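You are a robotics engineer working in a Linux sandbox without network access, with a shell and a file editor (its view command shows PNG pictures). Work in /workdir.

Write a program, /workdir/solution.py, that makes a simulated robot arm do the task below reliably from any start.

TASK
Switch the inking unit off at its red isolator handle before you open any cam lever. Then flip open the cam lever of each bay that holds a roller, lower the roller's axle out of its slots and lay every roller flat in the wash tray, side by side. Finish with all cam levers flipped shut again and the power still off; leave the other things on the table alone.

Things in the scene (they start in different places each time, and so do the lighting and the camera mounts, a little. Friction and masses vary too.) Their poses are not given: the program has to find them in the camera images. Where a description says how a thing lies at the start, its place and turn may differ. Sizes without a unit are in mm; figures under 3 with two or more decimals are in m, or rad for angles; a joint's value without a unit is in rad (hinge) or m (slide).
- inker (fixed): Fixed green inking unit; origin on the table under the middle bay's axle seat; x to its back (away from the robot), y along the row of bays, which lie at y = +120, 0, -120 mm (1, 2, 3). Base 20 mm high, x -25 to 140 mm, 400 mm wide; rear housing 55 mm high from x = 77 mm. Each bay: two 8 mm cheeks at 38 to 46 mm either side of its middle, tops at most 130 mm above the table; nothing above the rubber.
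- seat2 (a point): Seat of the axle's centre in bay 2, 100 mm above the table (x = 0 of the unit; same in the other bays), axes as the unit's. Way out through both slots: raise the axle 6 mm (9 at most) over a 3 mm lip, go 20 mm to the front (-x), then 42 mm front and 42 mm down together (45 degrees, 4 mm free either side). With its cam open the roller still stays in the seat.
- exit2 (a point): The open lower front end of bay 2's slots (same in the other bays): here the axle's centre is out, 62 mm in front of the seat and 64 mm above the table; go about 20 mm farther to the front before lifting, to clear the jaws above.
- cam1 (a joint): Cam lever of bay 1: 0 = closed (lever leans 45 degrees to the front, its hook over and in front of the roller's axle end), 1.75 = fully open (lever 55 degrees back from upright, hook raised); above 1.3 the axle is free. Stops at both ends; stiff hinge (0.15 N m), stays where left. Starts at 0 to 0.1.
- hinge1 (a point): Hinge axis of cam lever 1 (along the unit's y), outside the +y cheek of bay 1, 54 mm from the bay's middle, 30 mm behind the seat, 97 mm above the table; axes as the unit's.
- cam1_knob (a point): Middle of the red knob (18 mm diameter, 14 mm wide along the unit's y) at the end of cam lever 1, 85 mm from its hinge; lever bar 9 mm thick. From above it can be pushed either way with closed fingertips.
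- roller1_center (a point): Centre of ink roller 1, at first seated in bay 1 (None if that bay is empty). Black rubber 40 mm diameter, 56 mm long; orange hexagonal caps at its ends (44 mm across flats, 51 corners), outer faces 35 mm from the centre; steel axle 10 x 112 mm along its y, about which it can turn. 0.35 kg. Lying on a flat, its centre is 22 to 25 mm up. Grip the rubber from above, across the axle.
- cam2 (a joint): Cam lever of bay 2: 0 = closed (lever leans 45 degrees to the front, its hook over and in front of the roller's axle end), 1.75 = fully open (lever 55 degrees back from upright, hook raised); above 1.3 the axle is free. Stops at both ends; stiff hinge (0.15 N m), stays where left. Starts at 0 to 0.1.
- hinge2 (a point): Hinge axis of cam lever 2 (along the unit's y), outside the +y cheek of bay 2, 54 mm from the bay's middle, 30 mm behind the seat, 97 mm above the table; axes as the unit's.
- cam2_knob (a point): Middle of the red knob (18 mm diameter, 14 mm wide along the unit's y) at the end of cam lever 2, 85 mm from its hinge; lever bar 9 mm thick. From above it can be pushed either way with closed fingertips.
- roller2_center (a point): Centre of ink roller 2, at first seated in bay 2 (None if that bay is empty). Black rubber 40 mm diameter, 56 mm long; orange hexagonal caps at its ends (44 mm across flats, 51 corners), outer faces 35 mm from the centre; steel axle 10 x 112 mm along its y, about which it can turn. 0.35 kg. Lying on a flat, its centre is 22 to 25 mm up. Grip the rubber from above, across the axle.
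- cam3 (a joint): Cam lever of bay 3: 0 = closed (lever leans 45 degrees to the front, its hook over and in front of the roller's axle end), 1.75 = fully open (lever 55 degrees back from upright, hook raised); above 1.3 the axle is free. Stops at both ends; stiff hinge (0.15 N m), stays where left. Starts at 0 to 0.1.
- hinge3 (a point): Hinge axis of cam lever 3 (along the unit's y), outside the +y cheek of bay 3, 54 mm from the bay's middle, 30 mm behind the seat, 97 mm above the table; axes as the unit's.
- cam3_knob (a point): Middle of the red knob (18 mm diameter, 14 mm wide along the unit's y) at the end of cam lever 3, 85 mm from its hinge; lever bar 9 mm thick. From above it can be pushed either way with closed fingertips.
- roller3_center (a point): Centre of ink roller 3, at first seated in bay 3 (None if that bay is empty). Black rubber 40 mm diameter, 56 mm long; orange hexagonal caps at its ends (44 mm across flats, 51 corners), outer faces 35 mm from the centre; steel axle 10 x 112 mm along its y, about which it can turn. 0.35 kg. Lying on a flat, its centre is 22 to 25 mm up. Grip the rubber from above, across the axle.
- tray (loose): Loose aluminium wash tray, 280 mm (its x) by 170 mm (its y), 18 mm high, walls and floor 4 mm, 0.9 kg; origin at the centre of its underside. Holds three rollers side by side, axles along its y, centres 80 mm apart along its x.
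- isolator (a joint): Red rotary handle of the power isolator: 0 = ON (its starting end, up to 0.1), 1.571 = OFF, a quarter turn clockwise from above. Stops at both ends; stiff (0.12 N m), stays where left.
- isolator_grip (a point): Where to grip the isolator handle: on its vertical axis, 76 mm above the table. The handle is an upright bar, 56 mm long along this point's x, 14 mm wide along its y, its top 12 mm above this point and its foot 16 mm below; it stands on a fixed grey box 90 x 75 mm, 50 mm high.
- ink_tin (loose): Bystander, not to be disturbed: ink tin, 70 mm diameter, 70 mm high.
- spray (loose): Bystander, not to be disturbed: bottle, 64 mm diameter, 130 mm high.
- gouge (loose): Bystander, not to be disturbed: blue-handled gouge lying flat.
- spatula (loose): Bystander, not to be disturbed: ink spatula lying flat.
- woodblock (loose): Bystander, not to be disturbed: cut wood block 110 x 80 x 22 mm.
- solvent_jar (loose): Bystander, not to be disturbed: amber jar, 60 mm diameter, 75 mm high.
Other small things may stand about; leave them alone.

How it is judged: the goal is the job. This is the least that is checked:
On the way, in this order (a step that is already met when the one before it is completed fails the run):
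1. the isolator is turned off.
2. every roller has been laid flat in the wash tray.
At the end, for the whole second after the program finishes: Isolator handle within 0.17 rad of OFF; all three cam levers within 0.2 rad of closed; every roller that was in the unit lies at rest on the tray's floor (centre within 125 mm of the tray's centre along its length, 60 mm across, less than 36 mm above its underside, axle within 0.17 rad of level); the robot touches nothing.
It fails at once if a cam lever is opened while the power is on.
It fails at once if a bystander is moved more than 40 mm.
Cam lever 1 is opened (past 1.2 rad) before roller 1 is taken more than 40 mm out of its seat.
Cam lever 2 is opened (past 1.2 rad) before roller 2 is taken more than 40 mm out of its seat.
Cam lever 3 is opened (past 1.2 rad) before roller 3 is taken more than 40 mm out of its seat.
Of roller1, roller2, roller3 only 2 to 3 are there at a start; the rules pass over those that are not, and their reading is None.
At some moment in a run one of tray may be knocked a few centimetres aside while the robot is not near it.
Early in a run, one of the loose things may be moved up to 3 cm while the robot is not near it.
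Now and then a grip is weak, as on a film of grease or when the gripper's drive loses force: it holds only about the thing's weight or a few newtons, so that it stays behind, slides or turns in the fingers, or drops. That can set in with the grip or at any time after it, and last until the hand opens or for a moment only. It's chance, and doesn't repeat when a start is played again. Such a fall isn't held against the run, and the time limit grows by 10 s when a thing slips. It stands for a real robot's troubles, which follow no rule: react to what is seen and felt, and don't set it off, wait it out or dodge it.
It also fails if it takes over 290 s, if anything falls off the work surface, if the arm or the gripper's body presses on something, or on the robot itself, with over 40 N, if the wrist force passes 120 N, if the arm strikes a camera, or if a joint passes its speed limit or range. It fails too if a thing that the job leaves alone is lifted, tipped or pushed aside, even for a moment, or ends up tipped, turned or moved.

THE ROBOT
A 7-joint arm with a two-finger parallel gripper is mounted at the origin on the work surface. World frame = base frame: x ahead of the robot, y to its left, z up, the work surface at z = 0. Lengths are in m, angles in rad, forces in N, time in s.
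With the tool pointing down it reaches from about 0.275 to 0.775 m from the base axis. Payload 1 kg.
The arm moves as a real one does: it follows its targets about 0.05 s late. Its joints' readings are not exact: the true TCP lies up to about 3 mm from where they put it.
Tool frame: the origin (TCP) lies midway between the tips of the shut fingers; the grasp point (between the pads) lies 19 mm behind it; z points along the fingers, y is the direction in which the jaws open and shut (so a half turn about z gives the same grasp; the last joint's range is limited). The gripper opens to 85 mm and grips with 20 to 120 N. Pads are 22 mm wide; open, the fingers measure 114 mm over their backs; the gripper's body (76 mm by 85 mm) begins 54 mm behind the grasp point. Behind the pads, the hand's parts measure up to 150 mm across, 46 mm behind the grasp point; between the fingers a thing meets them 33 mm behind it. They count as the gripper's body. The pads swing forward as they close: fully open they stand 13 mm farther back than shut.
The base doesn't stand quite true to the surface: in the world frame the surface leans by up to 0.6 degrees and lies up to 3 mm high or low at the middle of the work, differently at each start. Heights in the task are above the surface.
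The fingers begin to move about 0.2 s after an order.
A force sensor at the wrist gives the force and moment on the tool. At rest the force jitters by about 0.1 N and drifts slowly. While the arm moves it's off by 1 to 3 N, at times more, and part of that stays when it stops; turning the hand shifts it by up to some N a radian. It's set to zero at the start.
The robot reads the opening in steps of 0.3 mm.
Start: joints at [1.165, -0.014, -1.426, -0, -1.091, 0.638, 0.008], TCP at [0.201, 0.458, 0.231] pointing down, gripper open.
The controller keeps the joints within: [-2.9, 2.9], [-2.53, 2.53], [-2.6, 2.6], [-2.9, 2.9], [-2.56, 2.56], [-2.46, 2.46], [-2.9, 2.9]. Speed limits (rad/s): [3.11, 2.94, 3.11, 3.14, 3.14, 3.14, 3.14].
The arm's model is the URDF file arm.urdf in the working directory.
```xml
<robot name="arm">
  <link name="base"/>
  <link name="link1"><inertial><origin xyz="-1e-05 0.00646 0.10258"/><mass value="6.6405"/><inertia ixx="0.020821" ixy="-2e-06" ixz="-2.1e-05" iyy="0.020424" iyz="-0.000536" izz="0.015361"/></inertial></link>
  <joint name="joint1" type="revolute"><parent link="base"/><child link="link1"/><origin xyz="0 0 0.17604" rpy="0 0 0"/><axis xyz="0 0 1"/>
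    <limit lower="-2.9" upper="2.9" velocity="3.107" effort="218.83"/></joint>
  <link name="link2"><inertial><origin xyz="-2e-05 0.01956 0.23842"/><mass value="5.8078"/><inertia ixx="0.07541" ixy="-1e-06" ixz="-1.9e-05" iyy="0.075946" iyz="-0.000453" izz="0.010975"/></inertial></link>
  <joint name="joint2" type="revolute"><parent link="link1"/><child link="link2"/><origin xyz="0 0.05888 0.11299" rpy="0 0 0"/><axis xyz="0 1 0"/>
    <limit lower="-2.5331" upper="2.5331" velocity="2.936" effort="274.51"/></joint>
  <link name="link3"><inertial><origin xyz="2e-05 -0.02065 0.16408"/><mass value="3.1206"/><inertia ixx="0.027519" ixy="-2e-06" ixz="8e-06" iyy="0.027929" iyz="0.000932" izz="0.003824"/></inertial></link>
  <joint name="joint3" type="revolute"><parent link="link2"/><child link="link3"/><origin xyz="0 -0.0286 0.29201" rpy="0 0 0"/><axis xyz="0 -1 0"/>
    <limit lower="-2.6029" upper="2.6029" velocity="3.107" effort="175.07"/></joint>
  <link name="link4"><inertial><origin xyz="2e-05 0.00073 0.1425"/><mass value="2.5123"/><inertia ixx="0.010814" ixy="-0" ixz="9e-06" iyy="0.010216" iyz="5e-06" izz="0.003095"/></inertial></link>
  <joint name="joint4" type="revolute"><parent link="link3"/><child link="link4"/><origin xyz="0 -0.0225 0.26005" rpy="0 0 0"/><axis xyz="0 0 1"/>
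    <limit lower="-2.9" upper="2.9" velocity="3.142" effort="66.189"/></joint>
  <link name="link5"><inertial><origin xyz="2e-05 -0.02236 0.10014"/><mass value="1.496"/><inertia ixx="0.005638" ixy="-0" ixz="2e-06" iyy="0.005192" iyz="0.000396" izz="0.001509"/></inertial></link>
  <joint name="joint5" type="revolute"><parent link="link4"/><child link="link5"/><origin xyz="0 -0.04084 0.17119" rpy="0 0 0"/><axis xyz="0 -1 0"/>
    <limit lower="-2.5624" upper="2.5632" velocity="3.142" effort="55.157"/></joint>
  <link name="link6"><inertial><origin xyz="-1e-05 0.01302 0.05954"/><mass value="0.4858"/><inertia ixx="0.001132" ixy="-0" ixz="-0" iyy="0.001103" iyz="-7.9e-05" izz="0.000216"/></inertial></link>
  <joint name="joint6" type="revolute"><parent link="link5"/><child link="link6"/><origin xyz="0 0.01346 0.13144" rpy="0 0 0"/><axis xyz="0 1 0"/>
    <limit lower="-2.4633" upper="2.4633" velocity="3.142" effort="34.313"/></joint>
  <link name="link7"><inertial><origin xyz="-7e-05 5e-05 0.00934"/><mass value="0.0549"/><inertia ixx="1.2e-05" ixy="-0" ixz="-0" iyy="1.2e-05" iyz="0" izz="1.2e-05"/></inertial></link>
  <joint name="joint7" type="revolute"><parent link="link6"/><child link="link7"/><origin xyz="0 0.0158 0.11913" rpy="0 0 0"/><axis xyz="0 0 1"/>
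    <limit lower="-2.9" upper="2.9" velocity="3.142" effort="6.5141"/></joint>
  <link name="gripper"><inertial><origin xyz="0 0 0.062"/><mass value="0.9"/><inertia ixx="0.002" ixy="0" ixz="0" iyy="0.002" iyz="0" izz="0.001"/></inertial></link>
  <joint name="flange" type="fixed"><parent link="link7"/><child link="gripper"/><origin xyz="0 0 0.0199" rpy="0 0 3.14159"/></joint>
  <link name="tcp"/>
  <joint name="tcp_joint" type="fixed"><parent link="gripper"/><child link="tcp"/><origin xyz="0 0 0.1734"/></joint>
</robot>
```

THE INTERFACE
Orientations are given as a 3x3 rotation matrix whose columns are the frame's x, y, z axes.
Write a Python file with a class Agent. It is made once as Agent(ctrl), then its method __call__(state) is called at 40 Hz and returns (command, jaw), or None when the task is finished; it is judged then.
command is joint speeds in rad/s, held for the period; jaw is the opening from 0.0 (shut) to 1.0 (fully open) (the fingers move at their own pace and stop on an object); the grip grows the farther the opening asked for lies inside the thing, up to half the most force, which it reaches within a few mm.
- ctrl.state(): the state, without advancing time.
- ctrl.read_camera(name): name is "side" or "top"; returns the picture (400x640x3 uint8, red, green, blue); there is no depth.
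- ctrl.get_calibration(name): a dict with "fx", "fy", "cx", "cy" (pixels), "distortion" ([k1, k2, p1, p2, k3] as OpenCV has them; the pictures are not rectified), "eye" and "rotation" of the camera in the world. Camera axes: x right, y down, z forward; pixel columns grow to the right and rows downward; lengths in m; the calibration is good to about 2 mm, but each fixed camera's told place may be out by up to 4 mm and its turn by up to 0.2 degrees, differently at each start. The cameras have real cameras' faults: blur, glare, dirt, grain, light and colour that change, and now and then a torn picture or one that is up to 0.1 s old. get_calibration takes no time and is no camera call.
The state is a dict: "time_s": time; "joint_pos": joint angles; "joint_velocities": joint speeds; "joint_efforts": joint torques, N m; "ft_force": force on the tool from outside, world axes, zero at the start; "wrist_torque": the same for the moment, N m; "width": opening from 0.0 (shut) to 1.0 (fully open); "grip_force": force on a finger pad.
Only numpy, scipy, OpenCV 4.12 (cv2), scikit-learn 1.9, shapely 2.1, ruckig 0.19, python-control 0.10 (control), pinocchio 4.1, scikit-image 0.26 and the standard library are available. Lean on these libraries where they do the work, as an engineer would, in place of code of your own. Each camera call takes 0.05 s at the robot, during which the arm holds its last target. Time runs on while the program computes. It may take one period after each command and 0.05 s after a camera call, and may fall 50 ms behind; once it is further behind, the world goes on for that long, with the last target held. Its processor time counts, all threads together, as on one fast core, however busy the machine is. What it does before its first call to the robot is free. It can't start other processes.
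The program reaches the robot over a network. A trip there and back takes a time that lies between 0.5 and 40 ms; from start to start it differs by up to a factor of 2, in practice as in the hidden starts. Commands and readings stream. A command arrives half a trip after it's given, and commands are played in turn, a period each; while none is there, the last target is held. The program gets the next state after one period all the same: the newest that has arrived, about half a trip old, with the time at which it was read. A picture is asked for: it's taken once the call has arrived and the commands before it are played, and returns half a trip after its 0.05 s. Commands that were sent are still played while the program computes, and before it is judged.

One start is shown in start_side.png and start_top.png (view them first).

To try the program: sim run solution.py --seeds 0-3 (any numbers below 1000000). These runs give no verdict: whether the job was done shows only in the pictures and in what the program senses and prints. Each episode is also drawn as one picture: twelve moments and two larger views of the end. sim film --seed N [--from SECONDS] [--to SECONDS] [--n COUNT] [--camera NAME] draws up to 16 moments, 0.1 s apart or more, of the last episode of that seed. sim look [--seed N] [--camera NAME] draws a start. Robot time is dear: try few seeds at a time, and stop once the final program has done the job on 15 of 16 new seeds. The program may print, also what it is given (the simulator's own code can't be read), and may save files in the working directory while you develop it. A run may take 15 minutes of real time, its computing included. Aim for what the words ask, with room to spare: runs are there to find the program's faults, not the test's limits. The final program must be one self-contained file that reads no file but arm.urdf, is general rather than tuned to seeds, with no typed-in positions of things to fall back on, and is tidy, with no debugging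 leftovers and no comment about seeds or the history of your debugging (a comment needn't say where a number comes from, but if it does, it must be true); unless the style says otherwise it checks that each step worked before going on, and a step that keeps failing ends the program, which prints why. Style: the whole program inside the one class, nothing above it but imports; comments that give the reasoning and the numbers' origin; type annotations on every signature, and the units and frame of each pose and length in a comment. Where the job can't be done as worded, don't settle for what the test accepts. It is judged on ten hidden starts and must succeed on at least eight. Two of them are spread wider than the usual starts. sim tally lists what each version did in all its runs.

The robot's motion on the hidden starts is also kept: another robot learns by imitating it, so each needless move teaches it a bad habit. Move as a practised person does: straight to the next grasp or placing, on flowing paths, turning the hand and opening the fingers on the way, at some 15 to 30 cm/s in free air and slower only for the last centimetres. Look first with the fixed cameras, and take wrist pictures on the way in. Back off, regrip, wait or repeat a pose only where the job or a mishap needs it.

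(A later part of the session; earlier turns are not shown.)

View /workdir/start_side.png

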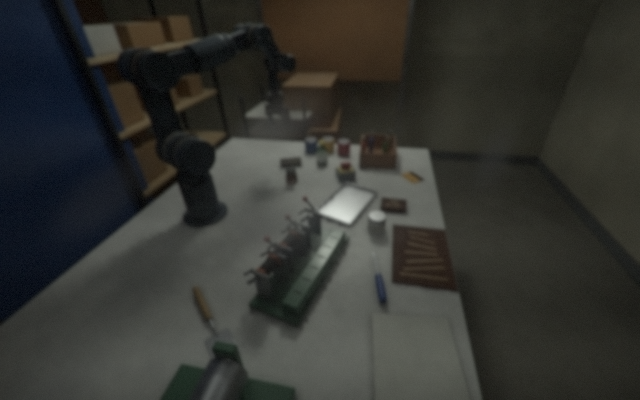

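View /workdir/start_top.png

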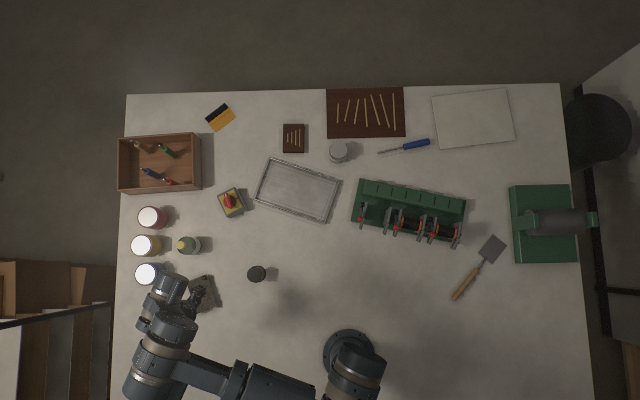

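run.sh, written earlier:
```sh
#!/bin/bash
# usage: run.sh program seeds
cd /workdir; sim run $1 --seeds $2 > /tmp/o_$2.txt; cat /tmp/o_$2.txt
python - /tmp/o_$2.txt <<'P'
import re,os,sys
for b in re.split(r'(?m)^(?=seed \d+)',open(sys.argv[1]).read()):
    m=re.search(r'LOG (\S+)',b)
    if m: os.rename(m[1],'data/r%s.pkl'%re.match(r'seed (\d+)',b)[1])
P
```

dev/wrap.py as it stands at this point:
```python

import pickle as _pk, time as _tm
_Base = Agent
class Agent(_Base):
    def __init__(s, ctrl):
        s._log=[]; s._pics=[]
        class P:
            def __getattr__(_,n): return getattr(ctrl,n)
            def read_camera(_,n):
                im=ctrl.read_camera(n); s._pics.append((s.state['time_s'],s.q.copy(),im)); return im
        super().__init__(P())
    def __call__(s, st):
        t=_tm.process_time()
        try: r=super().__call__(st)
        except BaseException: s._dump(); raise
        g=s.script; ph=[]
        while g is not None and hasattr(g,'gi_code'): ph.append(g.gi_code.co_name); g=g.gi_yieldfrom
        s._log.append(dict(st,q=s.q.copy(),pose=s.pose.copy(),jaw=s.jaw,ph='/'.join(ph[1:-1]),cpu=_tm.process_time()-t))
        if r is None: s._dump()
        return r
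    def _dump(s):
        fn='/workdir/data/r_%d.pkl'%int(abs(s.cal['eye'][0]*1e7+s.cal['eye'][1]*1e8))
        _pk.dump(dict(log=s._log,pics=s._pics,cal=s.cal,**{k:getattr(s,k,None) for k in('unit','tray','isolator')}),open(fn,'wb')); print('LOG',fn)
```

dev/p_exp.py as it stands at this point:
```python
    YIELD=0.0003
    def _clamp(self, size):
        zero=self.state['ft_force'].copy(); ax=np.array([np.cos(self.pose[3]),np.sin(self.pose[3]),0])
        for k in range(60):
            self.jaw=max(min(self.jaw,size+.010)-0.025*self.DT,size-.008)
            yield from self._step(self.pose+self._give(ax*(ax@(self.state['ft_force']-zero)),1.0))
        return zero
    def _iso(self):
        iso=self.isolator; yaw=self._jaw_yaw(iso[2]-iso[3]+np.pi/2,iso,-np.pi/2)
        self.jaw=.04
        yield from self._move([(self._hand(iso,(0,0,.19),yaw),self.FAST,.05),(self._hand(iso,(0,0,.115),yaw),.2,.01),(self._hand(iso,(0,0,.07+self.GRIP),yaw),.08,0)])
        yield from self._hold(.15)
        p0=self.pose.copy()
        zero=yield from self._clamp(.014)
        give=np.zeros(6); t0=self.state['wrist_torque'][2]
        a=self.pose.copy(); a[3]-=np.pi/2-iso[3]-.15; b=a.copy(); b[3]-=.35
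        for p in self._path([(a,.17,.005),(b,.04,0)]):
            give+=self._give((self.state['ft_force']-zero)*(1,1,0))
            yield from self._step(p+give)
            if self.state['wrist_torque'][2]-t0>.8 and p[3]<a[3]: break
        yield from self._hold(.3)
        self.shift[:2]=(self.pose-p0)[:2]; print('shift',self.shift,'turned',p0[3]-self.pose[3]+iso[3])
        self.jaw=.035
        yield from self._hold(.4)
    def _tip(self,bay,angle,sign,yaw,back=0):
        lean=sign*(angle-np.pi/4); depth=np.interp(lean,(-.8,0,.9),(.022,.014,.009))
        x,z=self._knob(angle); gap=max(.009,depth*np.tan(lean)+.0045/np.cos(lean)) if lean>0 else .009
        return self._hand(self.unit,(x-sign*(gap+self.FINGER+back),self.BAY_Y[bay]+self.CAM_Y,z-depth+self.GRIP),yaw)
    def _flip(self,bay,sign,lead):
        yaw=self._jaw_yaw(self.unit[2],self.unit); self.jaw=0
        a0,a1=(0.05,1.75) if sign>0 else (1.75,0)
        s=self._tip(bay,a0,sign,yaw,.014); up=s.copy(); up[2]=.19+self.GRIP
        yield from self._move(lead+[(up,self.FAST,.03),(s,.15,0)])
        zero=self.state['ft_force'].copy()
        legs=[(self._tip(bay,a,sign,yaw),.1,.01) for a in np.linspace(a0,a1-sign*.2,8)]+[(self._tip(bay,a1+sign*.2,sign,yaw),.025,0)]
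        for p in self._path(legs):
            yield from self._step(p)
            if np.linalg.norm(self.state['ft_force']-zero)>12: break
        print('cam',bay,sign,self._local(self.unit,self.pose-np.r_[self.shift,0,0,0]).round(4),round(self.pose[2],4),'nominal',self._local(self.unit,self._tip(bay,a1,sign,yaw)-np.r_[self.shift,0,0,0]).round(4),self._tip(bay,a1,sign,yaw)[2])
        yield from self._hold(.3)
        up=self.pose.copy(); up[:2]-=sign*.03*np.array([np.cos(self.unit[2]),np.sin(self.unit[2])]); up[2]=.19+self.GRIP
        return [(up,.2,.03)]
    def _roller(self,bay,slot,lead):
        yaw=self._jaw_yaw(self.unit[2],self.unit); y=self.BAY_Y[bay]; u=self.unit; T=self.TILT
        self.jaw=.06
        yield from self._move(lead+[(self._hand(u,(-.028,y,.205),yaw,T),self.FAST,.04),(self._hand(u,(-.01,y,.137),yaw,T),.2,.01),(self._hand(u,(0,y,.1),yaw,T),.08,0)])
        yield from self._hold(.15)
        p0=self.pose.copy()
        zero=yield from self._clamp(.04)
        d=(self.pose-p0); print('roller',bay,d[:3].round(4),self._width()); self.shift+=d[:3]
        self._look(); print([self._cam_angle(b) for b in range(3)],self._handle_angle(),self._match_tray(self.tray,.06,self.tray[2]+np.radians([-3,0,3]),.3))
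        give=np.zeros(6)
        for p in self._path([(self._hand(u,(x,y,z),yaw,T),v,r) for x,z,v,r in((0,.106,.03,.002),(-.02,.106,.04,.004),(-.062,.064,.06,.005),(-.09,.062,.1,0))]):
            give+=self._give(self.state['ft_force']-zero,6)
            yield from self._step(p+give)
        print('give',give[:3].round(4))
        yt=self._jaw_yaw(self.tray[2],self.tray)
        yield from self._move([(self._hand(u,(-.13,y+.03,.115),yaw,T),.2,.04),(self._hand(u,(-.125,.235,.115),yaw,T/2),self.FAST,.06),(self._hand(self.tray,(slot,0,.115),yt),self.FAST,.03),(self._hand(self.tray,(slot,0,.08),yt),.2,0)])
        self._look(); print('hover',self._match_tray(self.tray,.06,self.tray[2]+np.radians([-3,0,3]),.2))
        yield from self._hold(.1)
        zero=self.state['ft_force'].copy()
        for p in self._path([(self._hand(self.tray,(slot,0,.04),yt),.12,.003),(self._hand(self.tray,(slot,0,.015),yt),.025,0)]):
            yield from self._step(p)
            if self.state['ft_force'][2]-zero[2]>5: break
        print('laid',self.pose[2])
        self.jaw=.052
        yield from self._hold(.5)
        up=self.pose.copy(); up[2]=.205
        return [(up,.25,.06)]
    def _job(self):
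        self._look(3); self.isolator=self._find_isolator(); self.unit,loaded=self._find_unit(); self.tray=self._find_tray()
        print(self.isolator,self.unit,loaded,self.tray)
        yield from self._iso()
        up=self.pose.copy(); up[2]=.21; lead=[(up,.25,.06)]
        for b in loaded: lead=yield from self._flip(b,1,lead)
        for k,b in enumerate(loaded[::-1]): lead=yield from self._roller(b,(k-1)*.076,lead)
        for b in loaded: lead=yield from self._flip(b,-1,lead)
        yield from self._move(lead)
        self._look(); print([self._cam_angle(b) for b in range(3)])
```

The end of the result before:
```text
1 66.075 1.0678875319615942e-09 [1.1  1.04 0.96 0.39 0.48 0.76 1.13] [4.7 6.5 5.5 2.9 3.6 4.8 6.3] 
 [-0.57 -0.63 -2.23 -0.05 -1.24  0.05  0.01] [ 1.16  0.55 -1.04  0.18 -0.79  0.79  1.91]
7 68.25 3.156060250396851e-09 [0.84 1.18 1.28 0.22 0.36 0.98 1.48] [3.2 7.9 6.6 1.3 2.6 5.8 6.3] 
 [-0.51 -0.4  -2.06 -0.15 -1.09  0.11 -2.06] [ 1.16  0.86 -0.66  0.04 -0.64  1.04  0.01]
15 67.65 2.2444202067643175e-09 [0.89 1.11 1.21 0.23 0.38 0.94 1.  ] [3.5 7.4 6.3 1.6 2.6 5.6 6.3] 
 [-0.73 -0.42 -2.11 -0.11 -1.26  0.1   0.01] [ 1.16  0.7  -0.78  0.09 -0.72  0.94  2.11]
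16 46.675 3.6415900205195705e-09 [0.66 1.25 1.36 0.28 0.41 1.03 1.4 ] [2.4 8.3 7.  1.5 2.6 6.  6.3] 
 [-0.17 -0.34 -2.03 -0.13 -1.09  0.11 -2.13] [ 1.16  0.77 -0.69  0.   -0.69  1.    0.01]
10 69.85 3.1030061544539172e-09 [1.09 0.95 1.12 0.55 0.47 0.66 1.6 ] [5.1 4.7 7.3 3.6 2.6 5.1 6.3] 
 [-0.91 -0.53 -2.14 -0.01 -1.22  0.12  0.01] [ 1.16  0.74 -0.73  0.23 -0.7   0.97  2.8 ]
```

```bash
cd /workdir; time dev/run.sh dev/exp.py 1
```

```text
seed 1: stopped at 18.82 s: the force at the wrist passed 120 N (18.82 s, 0.23 s of it while the program computed)
  peaks (forces smoothed over 0.04 s; joint_speed as a share of its limit): {'wrist_N': 122.33, 'joint_speed': 0.68}
  printed:
    [0.42021064 0.51029336 0.91832767 0.10850566] [ 0.50515589 -0.06923308  0.09730916] [0, 1, 2] [0.396889   0.26153811 0.51487213]
    shift [ 0.00457542 -0.01244646  0.        ] turned 1.6447300241553107
    cam 0 1 [-0.0431  0.174 ] 0.1594 nominal [0.068 0.174] 0.1534282519813719
    cam 1 1 [-0.0453  0.054 ] 0.1581 nominal [0.068 0.054] 0.1534282519813719
    cam 2 1 [-0.0453 -0.066 ] 0.1581 nominal [ 0.068 -0.066] 0.1534282519813719
    roller 2 [-0.0013 -0.0001  0.    ] 0.03783793911007026
    [0.14999999999999994, 0.14999999999999994, None] 1.6 (array([0.39836627, 0.25892704, 0.51487213]), 0.5181866884231567)
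seed 1 drawn, picture: /workdir/pics/film_21_1.png
1 run

real	1m1.048s
user	0m0.107s
sys	0m0.059s
```

View /workdir/pics/film_21_1.png

```bash
cd /workdir; sim film --seed 1 --from 9 --to 12 --n 8
```

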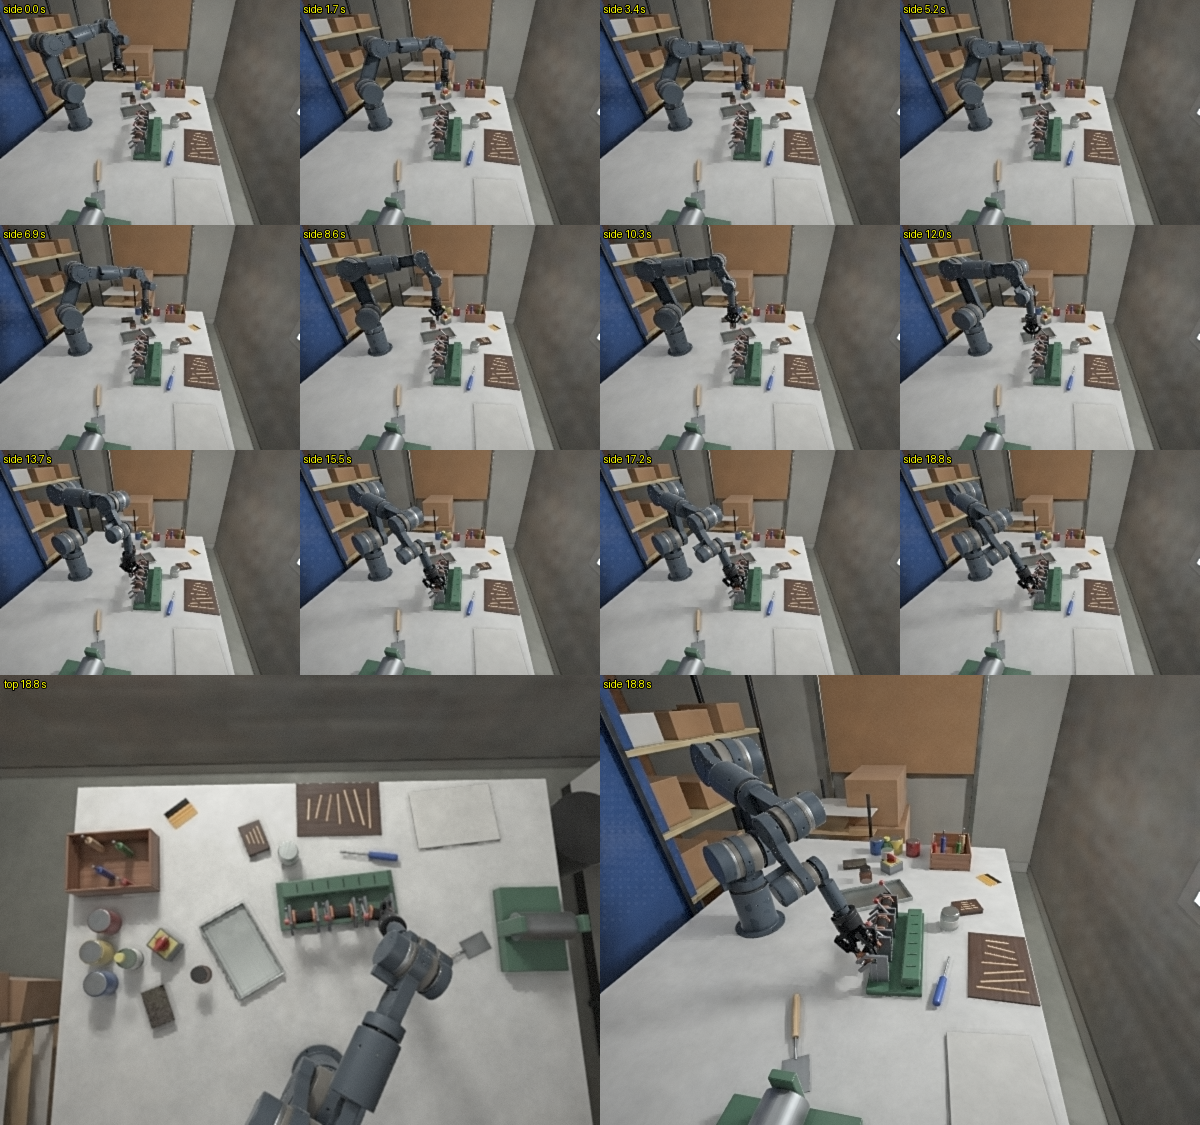

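```text
picture: /workdir/pics/part_0_1.png
```

```bash
cd /workdir/dev; python - <<'E'
s=open('wrap.py').read()
s=s[:s.index("    def __call__")]+'''        s._fn='/workdir/data/r_%d.pkl'%int(abs(s.cal['eye'][0]*1e7+s.cal['eye'][1]*1e8)); s._f=open(s._fn,'wb'); print('LOG',s._fn)
    def __call__(s, st):
        t=_tm.process_time()
        r=super().__call__(st)
        g=s.script; ph=[]
        while g is not None and hasattr(g,'gi_code'): ph.append(g.gi_code.co_name); g=g.gi_yieldfrom
        e=dict(st,q=s.q.copy(),pose=s.pose.copy(),jaw=s.jaw,ph='/'.join(ph[1:-1]),cpu=_tm.process_time()-t,shift=s.shift.copy())
        s._log.append(e)
        if s._pics or len(s._log)==1: e.update(pics=s._pics,cal=s.cal,**{k:getattr(s,k,None) for k in('unit','tray','isolator')}); s._pics=[]
        _pk.dump(e,s._f); s._f.flush()
        return r
'''
open('wrap.py','w').write(s)
s=open('p_exp.py').read()
s=s.replace("        for b in loaded: lead=yield from self._flip(b,1,lead)\n","        for b in loaded: lead=yield from self._flip(b,1,lead)\n        return\n").replace("-zero)>12: break","-zero)>(30,12)[int(np.linalg.norm(p-legs[-1][0])<.04)]: break")
open('p_exp.py','w').write(s)
E
cat > pl.py <<'E'
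import pickle,sys,numpy as np,pinocchio as pin
def rd(n):
    L=[];f=open(f'/workdir/data/r{n}.pkl','rb')
    try:
        while 1: L.append(pickle.load(f))
    except Exception: return L
if __name__=='__main__':
    import matplotlib; matplotlib.use('Agg'); import matplotlib.pyplot as P
    L=rd(sys.argv[1]); u=L[0]['unit']; t0,t1=map(float,sys.argv[2:4]); L=[l for l in L if t0<=l['time_s']<=t1]
    m=pin.buildModelFromUrdf('/workdir/arm.urdf');d=m.createData();k=m.getFrameId('tcp')
    def fk(q): pin.framesForwardKinematics(m,d,q); return d.oMf[k].act(np.array([0,0,-.017]))
    g=lambda k:np.array([l[k] for l in L]); t=g('time_s'); c,s=np.cos(u[2]),np.sin(u[2]); R=np.array([[c,-s,0],[s,c,0],[0,0,1]])
    X=np.array([fk(q) for q in g('joint_pos')]); f,a=P.subplots(6,figsize=(18,13),sharex=True)
    a[0].plot(t,g('ft_force')@R); a[0].set_ylabel('F unit'); a[1].plot(t,g('wrist_torque')); a[2].plot(t,(g('pose')[:,:3]-X)@R*1e3); a[2].set_ylim(-5,5); a[2].set_ylabel('cmd-meas')
    a[3].plot(t,g('width')*85,t,g('jaw')*1e3,t,g('grip_force')); a[4].plot(t,(X-[u[0],u[1],0])@R*1e3); a[4].set_ylabel('pos unit'); a[5].plot(t[1:],np.linalg.norm(np.diff(X,axis=0),axis=1)/np.maximum(np.diff(t),.01))
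    last=None
    for l in L:
        if l['ph']!=last:
            last=l['ph']; a[5].text(l['time_s'],0,last,rotation=90,fontsize=8)
            for x in a: x.axvline(l['time_s'],c='k',lw=.3)
    for x in a: x.grid()
    P.tight_layout(); P.savefig('/tmp/p.png',dpi=90)
E
cat p_head.py p_vision.py p_motion.py p_exp.py wrap.py > exp.py; ./run.sh dev/exp.py 1; python pl.py 1 0 20
```

View /tmp/p.png

```text
seed 1: ran (18.68 s, 0.17 s of it while the program computed)
  peaks (forces smoothed over 0.04 s; joint_speed as a share of its limit): {'wrist_N': 41.26, 'joint_speed': 0.31}
  printed:
    LOG /workdir/data/r_9392425.pkl
    [0.42021064 0.51029336 0.91832767 0.10850566] [ 0.50515589 -0.06923308  0.09730916] [0, 1, 2] [0.396889   0.26153811 0.51487213]
    shift [ 0.00455495 -0.01232777  0.        ] turned 1.6447300241553107
    cam 0 1 [0.0639 0.174 ] 0.1479 nominal [0.068 0.174] 0.1534282519813719
    cam 1 1 [0.0639 0.054 ] 0.1479 nominal [0.068 0.054] 0.1534282519813719
    cam 2 1 [-0.0411 -0.066 ] 0.1609 nominal [ 0.068 -0.066] 0.1534282519813719
seed 1 drawn, picture: /workdir/pics/film_22_1.png
1 run
```

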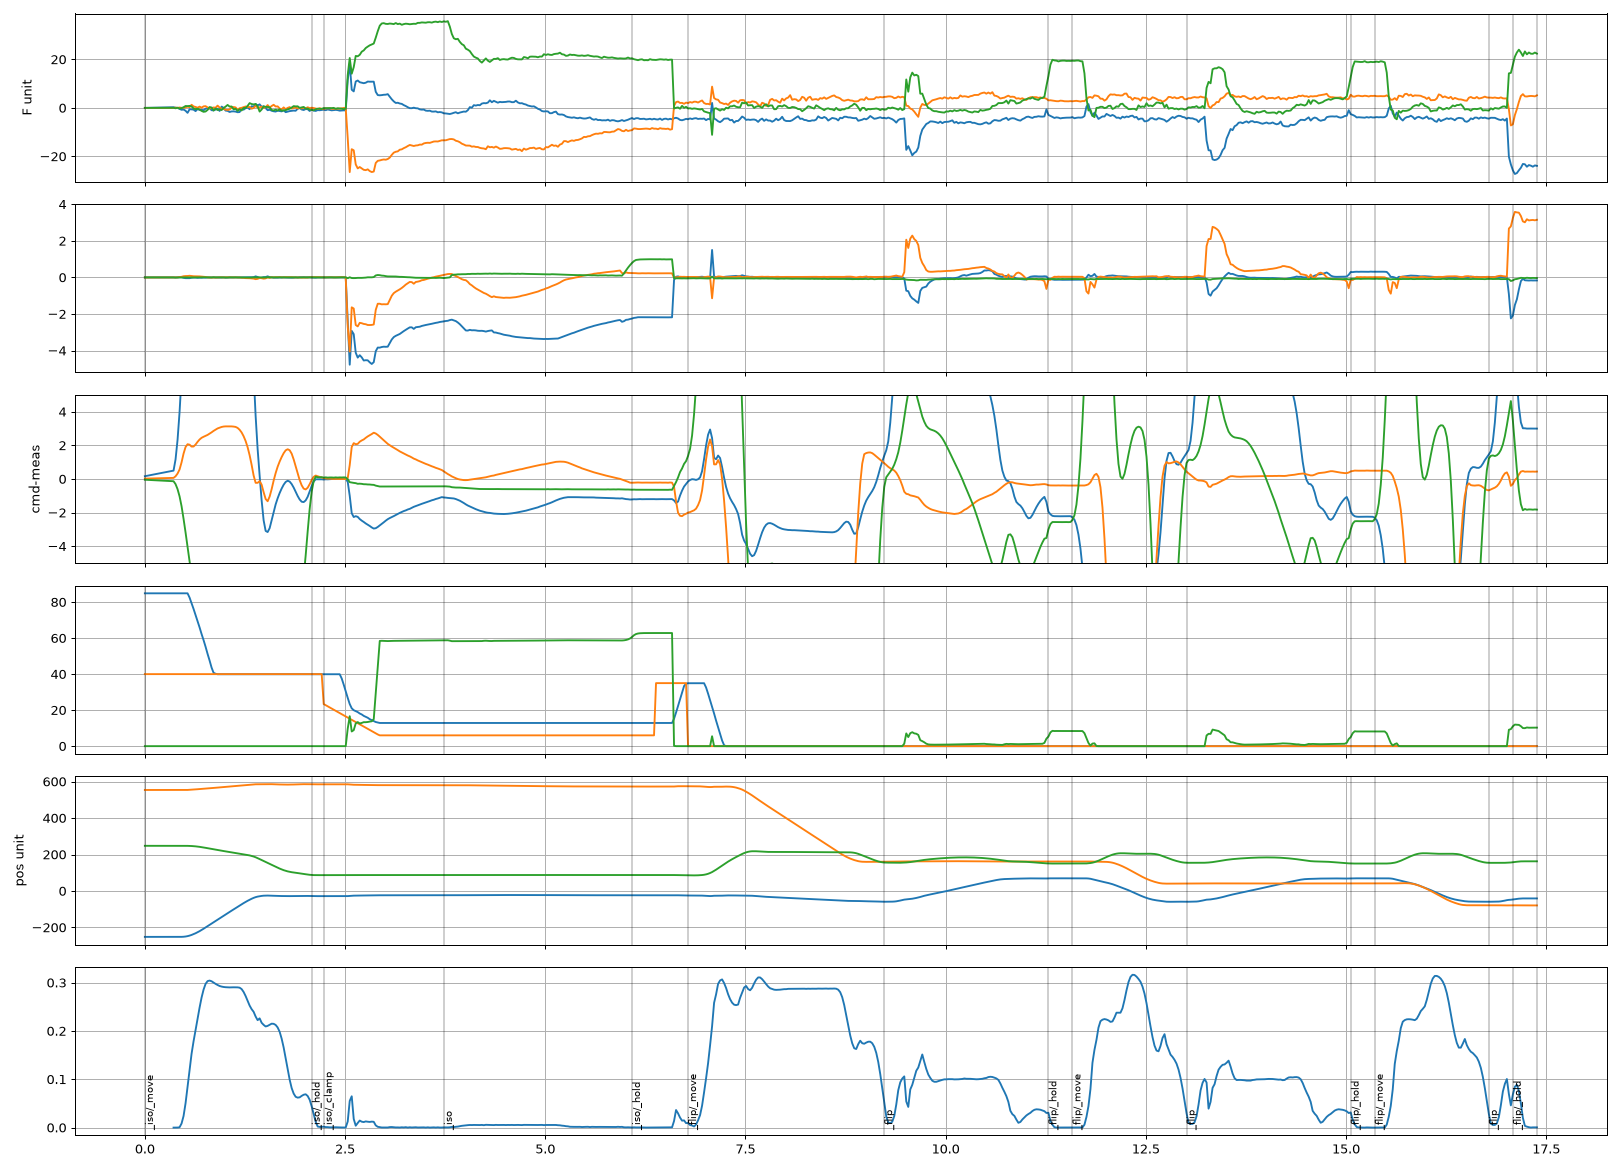

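```bash
cd /workdir/dev; cat > tab.py <<'E'
from pl import *
L=rd(sys.argv[1]); u=L[0]['unit']; np.set_printoptions(suppress=True,linewidth=200)
m=pin.buildModelFromUrdf('/workdir/arm.urdf');d=m.createData();k=m.getFrameId('tcp')
def fk(q): pin.framesForwardKinematics(m,d,q); return d.oMf[k].act(np.array([0,0,-.017]))
c,s=np.cos(u[2]),np.sin(u[2]); R=np.array([[c,-s,0],[s,c,0],[0,0,1]]); o=np.array([u[0],u[1],0])
a=list(map(float,sys.argv[2:]))
for t0,t1 in zip(a[::2],a[1::2]):
  for l in L:
    if t0<=l['time_s']<=t1: print('%.3f'%l['time_s'],((l['pose'][:3]-o-l['shift'])@R*1e3).round(1),((fk(l['joint_pos'])-o-l['shift'])@R*1e3).round(1),(l['ft_force']@R).round(1),(l['wrist_torque']@R).round(2),'%.1f %.1f %.1f'%(l['jaw']*1e3,l['width']*85,l['grip_force']),l['ph'])
  print()
E
python tab.py 1 2.4 3.05 9.35 9.85 11.05 11.4 13.15 13.4 16.95 17.1; sim film --seed 1 --from 9.2 --to 11.4 --n 4 
```

```text
2.408 [-28.2 585.   87. ] [-28.2 585.   86.9] [-0.9 -0.3 -0.2] [-0.    0.01  0.  ] 19.0 39.9 0.0 _iso/_clamp
2.433 [-28.2 585.   87. ] [-28.2 585.   86.9] [-1.1 -0.3 -0.3] [-0.01  0.01  0.  ] 18.4 39.9 0.0 _iso/_clamp
2.458 [-28.2 585.   87. ] [-28.3 585.   86.9] [-1.  -0.2 -0.3] [-0.    0.02  0.  ] 17.7 37.6 0.0 _iso/_clamp
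2.483 [-28.2 585.   87. ] [-28.3 585.   86.9] [-1.  -0.  -0.5] [-0.    0.01  0.01] 17.1 34.2 0.0 _iso/_clamp
2.508 [-28.2 585.   87. ] [-28.3 585.   86.9] [-1.  -0.1 -0.3] [-0.  0.  0.] 16.5 30.5 0.0 _iso/_clamp
2.533 [-28.2 584.9  87. ] [-28.  584.9  87. ] [ 11.5 -12.5  13.5] [-2.6  -2.44 -0.04] 15.9 26.8 9.7 _iso/_clamp
2.558 [-28.  584.8  87. ] [-27.  583.9  87.2] [ 18.3 -26.5  20.6] [-5.14 -3.57  0.01] 15.2 23.4 16.6 _iso/_clamp
2.583 [-27.9 584.7  87. ] [-25.9 582.8  87.2] [  7.5 -17.   14.1] [-3.07 -1.34 -0.03] 14.6 21.0 8.2 _iso/_clamp
2.608 [-27.8 584.6  87. ] [-25.6 582.4  87.2] [  6.8 -17.5  16.8] [-3.25 -1.39 -0.04] 14.0 20.0 8.9 _iso/_clamp
2.633 [-27.7 584.4  87. ] [-25.5 582.4  87.2] [ 10.9 -23.3  21.4] [-4.35 -2.19 -0.03] 13.4 19.4 12.6 _iso/_clamp
2.658 [-27.6 584.3  87. ] [-25.3 582.2  87.3] [ 11.3 -24.9  21.3] [-4.62 -2.24 -0.02] 12.7 18.9 13.4 _iso/_clamp
2.683 [-27.5 584.2  87. ] [-25.1 581.9  87.3] [ 10.6 -24.4  21.9] [-4.47 -2.06 -0.03] 12.1 18.1 12.6 _iso/_clamp
2.708 [-27.4 584.   87. ] [-24.9 581.7  87.3] [ 10.4 -24.9  23.2] [-4.59 -2.07 -0.02] 11.5 17.6 12.9 _iso/_clamp
2.733 [-27.2 583.9  87. ] [-24.7 581.5  87.3] [ 10.2 -25.5  23.7] [-4.77 -2.09 -0.02] 10.9 16.8 13.3 _iso/_clamp
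2.758 [-27.1 583.7  87. ] [-24.5 581.3  87.3] [ 10.4 -25.7  24.7] [-4.75 -2.11 -0.01] 10.2 16.3 13.3 _iso/_clamp
2.783 [-27.  583.6  87. ] [-24.3 581.1  87.3] [ 10.9 -25.3  25.3] [-4.76 -2.15  0.01] 9.6 15.8 13.4 _iso/_clamp
2.808 [-26.9 583.4  87. ] [-24.1 580.8  87.3] [ 10.8 -26.1  25.8] [-4.87 -2.14  0.  ] 9.0 15.0 13.6 _iso/_clamp
2.833 [-26.7 583.3  87. ] [-23.8 580.6  87.3] [ 10.8 -26.5  26.2] [-4.96 -2.12  0.01] 8.4 14.5 13.8 _iso/_clamp
2.858 [-26.6 583.1  87. ] [-23.7 580.4  87.3] [ 10.8 -26.2  26.5] [-4.86 -2.11  0.02] 7.7 13.9 15.0 _iso/_clamp
2.883 [-26.5 583.   87. ] [-23.6 580.3  87.4] [  6.6 -22.7  29. ] [-4.19 -1.37  0.11] 7.1 13.4 29.7 _iso/_clamp
2.908 [-26.4 582.9  87. ] [-23.6 580.3  87.4] [  5.3 -21.8  31.6] [-3.96 -1.06  0.13] 6.5 13.1 44.5 _iso/_clamp
2.933 [-26.3 582.8  87. ] [-23.6 580.3  87.4] [  5.2 -21.7  33.9] [-3.96 -1.06  0.12] 6.0 12.9 58.4 _iso/_clamp
2.958 [-26.2 582.7  87. ] [-23.6 580.3  87.4] [  5.3 -21.4  34.8] [-3.93 -1.09  0.1 ] 6.0 12.9 58.5 _iso/_clamp
2.983 [-26.1 582.6  87. ] [-23.6 580.3  87.4] [  5.4 -21.3  34.9] [-3.91 -1.09  0.09] 6.0 12.9 58.5 _iso/_clamp
3.008 [-26.  582.5  87. ] [-23.6 580.3  87.4] [  5.5 -21.4  34.7] [-3.92 -1.09  0.07] 6.0 12.9 58.4 _iso/_clamp
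3.033 [-25.9 582.4  87. ] [-23.6 580.3  87.4] [  5.7 -21.1  34.6] [-3.91 -1.08  0.05] 6.0 12.9 58.4 _iso/_clamp

9.358 [-54.7 174.  155.7] [-61.2 173.5 154.9] [-5.2  4.  -0.1] [ 0.02  0.08 -0.09] 0.0 0.0 0.0 _flip
9.383 [-52.3 174.  155.9] [-60.  173.6 154.8] [-6.1  4.2 -0.3] [ 0.02  0.1  -0.09] 0.0 0.0 0.0 _flip
9.408 [-49.9 174.  156.3] [-58.1 173.8 154.8] [-5.   4.7 -0.7] [ 0.02  0.07 -0.09] 0.0 0.0 0.0 _flip
9.433 [-47.5 174.  157.1] [-55.8 174.1 154.9] [-4.6  4.3 -0.1] [ 0.02  0.05 -0.09] 0.0 0.0 0.0 _flip
9.458 [-45.3 174.  158.1] [-53.3 174.4 155.2] [-4.5  4.6 -0.9] [ 0.02  0.04 -0.08] 0.0 0.0 0.0 _flip
9.483 [-43.1 174.  159.4] [-50.7 174.8 155.7] [-4.3  4.4 -0.5] [-0.03  0.29 -0.09] 0.0 -0.0 1.4 _flip
9.508 [-41.1 174.  160.9] [-49.5 174.9 156.4] [-17.3   0.9  11.7] [-0.52  2.12 -0.12] 0.0 -0.0 7.1 _flip
9.533 [-39.2 174.  162.5] [-48.9 174.9 157.3] [-15.8   0.8   6.7] [-0.59  1.68 -0.13] 0.0 -0.0 5.0 _flip
9.558 [-37.3 174.  164.1] [-47.4 175.  158.6] [-17.6  -0.3  12.6] [-0.8   2.21 -0.14] 0.0 -0.0 7.2 _flip
9.583 [-35.3 174.  165.6] [-45.8 175.  160. ] [-19.6  -0.6  14.6] [-0.92  2.39 -0.15] 0.0 -0.0 7.7 _flip
9.608 [-33.3 174.  167.1] [-43.8 175.  161.7] [-18.6  -1.5  13.4] [-1.01  2.2  -0.14] 0.0 -0.0 7.1 _flip
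9.633 [-31.3 174.  168.6] [-41.5 175.1 163.5] [-18.   -2.6  13.7] [-1.11  2.11 -0.16] 0.0 -0.0 6.9 _flip
9.658 [-29.2 174.  170. ] [-39.  175.1 165.4] [-16.3  -3.7  13.1] [-1.21  1.9  -0.16] 0.0 -0.0 6.2 _flip
9.683 [-27.1 174.  171.3] [-36.  175.2 167.2] [-11.6   0.1   5.9] [-0.63  1.14 -0.13] 0.0 -0.0 3.3 _flip
9.708 [-25.  174.  172.6] [-32.7 175.4 168.9] [-8.9  1.6  5.9] [-0.49  0.84 -0.13] 0.0 -0.0 2.8 _flip
9.733 [-22.8 174.  173.8] [-29.7 175.5 170.4] [-7.8  1.2  3.6] [-0.48  0.66 -0.13] 0.0 -0.0 2.1 _flip
9.758 [-20.6 174.  175. ] [-27.  175.6 171.9] [-6.6  1.2  1.4] [-0.46  0.45 -0.13] 0.0 -0.0 1.4 _flip
9.783 [-18.4 174.  176.1] [-24.5 175.7 173.1] [-6.2  1.8 -0. ] [-0.3   0.35 -0.12] 0.0 -0.0 1.0 _flip
9.808 [-16.1 174.  177.2] [-22.2 175.8 174.2] [-5.6  2.4 -0.3] [-0.2   0.33 -0.12] 0.0 -0.0 0.9 _flip
9.833 [-13.8 174.  178.2] [-20.  175.8 175.3] [-5.6  3.1 -1. ] [-0.13  0.32 -0.1 ] 0.0 -0.0 0.8 _flip

11.058 [ 63.4 174.  152.9] [ 65.7 174.4 158.4] [-3.9  4.4  3.8] [ 0.03 -0.1  -0.08] 0.0 0.0 1.2 _flip
11.083 [ 63.5 174.  152.3] [ 65.6 174.4 157.5] [-4.1  4.4  4.3] [ 0.05 -0.1  -0.08] 0.0 0.0 1.2 _flip
11.108 [ 63.5 174.  151.7] [ 65.5 174.3 156.6] [-3.7  4.4  3.7] [ 0.06 -0.1  -0.09] 0.0 0.0 1.2 _flip
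11.133 [ 63.6 174.  151.1] [ 65.3 174.3 155.7] [-3.7  4.4  3.5] [ 0.05 -0.11 -0.08] 0.0 0.0 1.3 _flip
11.158 [ 63.7 174.  150.4] [ 65.1 174.3 154.8] [-3.4  4.1  3.3] [ 0.04 -0.12 -0.09] 0.0 0.0 1.3 _flip
11.183 [ 63.7 174.  149.8] [ 65.  174.3 153.9] [-3.6  4.3  4. ] [ 0.04 -0.12 -0.09] 0.0 0.0 1.3 _flip
11.208 [ 63.8 174.  149.2] [ 64.9 174.3 153. ] [-3.6  4.   4.1] [ 0.04 -0.14 -0.08] 0.0 0.0 1.3 _flip
11.233 [ 63.8 174.  148.6] [ 64.9 174.3 152.1] [-3.5  4.1  4.6] [ 0.04 -0.21 -0.09] 0.0 0.0 1.8 _flip
11.258 [ 63.9 174.  147.9] [ 65.3 174.3 151.5] [-0.6  3.8  9.1] [-0.01 -0.63 -0.1 ] 0.0 -0.0 4.2 _flip
11.283 [ 63.9 174.  147.9] [ 65.8 174.4 150.9] [-2.9  3.1 13.1] [-0.1  -0.11 -0.09] 0.0 -0.0 5.3 _flip/_hold
11.308 [ 63.9 174.  147.9] [ 66.  174.4 150.6] [-3.3  3.2 17.8] [-0.1  -0.12 -0.09] 0.0 -0.0 7.6 _flip/_hold
11.333 [ 63.9 174.  147.9] [ 66.1 174.4 150.5] [-3.7  3.  19.9] [-0.11 -0.01 -0.09] 0.0 -0.0 8.5 _flip/_hold
11.358 [ 63.9 174.  147.9] [ 66.1 174.4 150.5] [-4.1  2.9 19.6] [-0.12  0.05 -0.09] 0.0 -0.0 8.4 _flip/_hold
11.383 [ 63.9 174.  147.9] [ 66.1 174.4 150.5] [-3.9  2.8 19.5] [-0.12  0.04 -0.09] 0.0 -0.0 8.4 _flip/_hold

13.158 [-52.3  54.  155.9] [-60.   54.1 154.3] [-5.8  4.3  0.1] [ 0.02  0.1  -0.09] 0.0 0.0 0.0 _flip
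13.183 [-49.9  54.  156.3] [-58.1  54.1 154.3] [-4.8  4.7  0.2] [ 0.03  0.07 -0.09] 0.0 0.0 0.0 _flip
13.208 [-47.5  54.  157.1] [-55.8  54.1 154.5] [-4.4  4.4  0.8] [ 0.01  0.05 -0.09] 0.0 0.0 0.0 _flip
13.233 [-45.3  54.  158.1] [-53.3  54.1 154.8] [-3.6  4.3 -0.1] [ 0.03  0.04 -0.09] 0.0 0.0 0.0 _flip
13.258 [-43.1  54.  159.4] [-51.   54.2 155.4] [-13.4   4.    8.2] [-0.11  1.73 -0.08] 0.0 -0.0 5.9 _flip
13.283 [-41.1  54.  160.9] [-50.4  54.4 156.1] [-17.5   0.7  10.7] [-0.69  2.18 -0.12] 0.0 -0.0 6.9 _flip
13.308 [-39.2  54.  162.5] [-49.5  54.5 157.1] [-17.6  -0.1  10.2] [-0.79  2.19 -0.12] 0.0 -0.0 6.8 _flip
13.333 [-37.3  54.  164.1] [-47.9  54.3 158.4] [-21.2   1.   15.9] [-0.5   2.83 -0.09] 0.0 -0.0 9.2 _flip
13.358 [-35.3  54.  165.6] [-46.2  54.3 159.9] [-21.5   1.4  16.3] [-0.41  2.78 -0.08] 0.0 -0.0 8.9 _flip
13.383 [-33.3  54.  167.1] [-44.2  54.3 161.7] [-21.3   2.4  16.3] [-0.33  2.7  -0.07] 0.0 -0.0 8.7 _flip

16.958 [-49.9 -66.  156.3] [-58.3 -66.2 154.3] [-4.7  3.9  0.6] [ 0.02  0.07 -0.09] 0.0 0.0 0.0 _flip
16.983 [-47.5 -66.  157.1] [-56.1 -66.3 154.5] [-5.2  3.9  0.6] [ 0.01  0.05 -0.09] 0.0 0.0 0.0 _flip
17.008 [-45.3 -66.  158.1] [-53.6 -66.4 154.9] [-4.4  3.9 -0. ] [ 0.02  0.04 -0.09] 0.0 0.0 0.0 _flip
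17.033 [-43.1 -66.  159.4] [-51.9 -66.1 155.5] [-20.1  -0.5  14.2] [-0.65  2.75 -0.09] 0.0 -0.0 9.1 _flip
17.058 [-41.1 -66.  160.9] [-51.3 -65.6 156.2] [-23.3  -7.2  14.5] [-1.96  3.   -0.2 ] 0.0 -0.0 9.5 _flip
17.083 [-41.1 -66.  160.9] [-50.  -65.7 157.4] [-25.7  -6.7  17.8] [-1.76  3.44 -0.16] 0.0 -0.0 11.0 _flip/_hold

picture: /workdir/dev/pics/part_0_1.png
```

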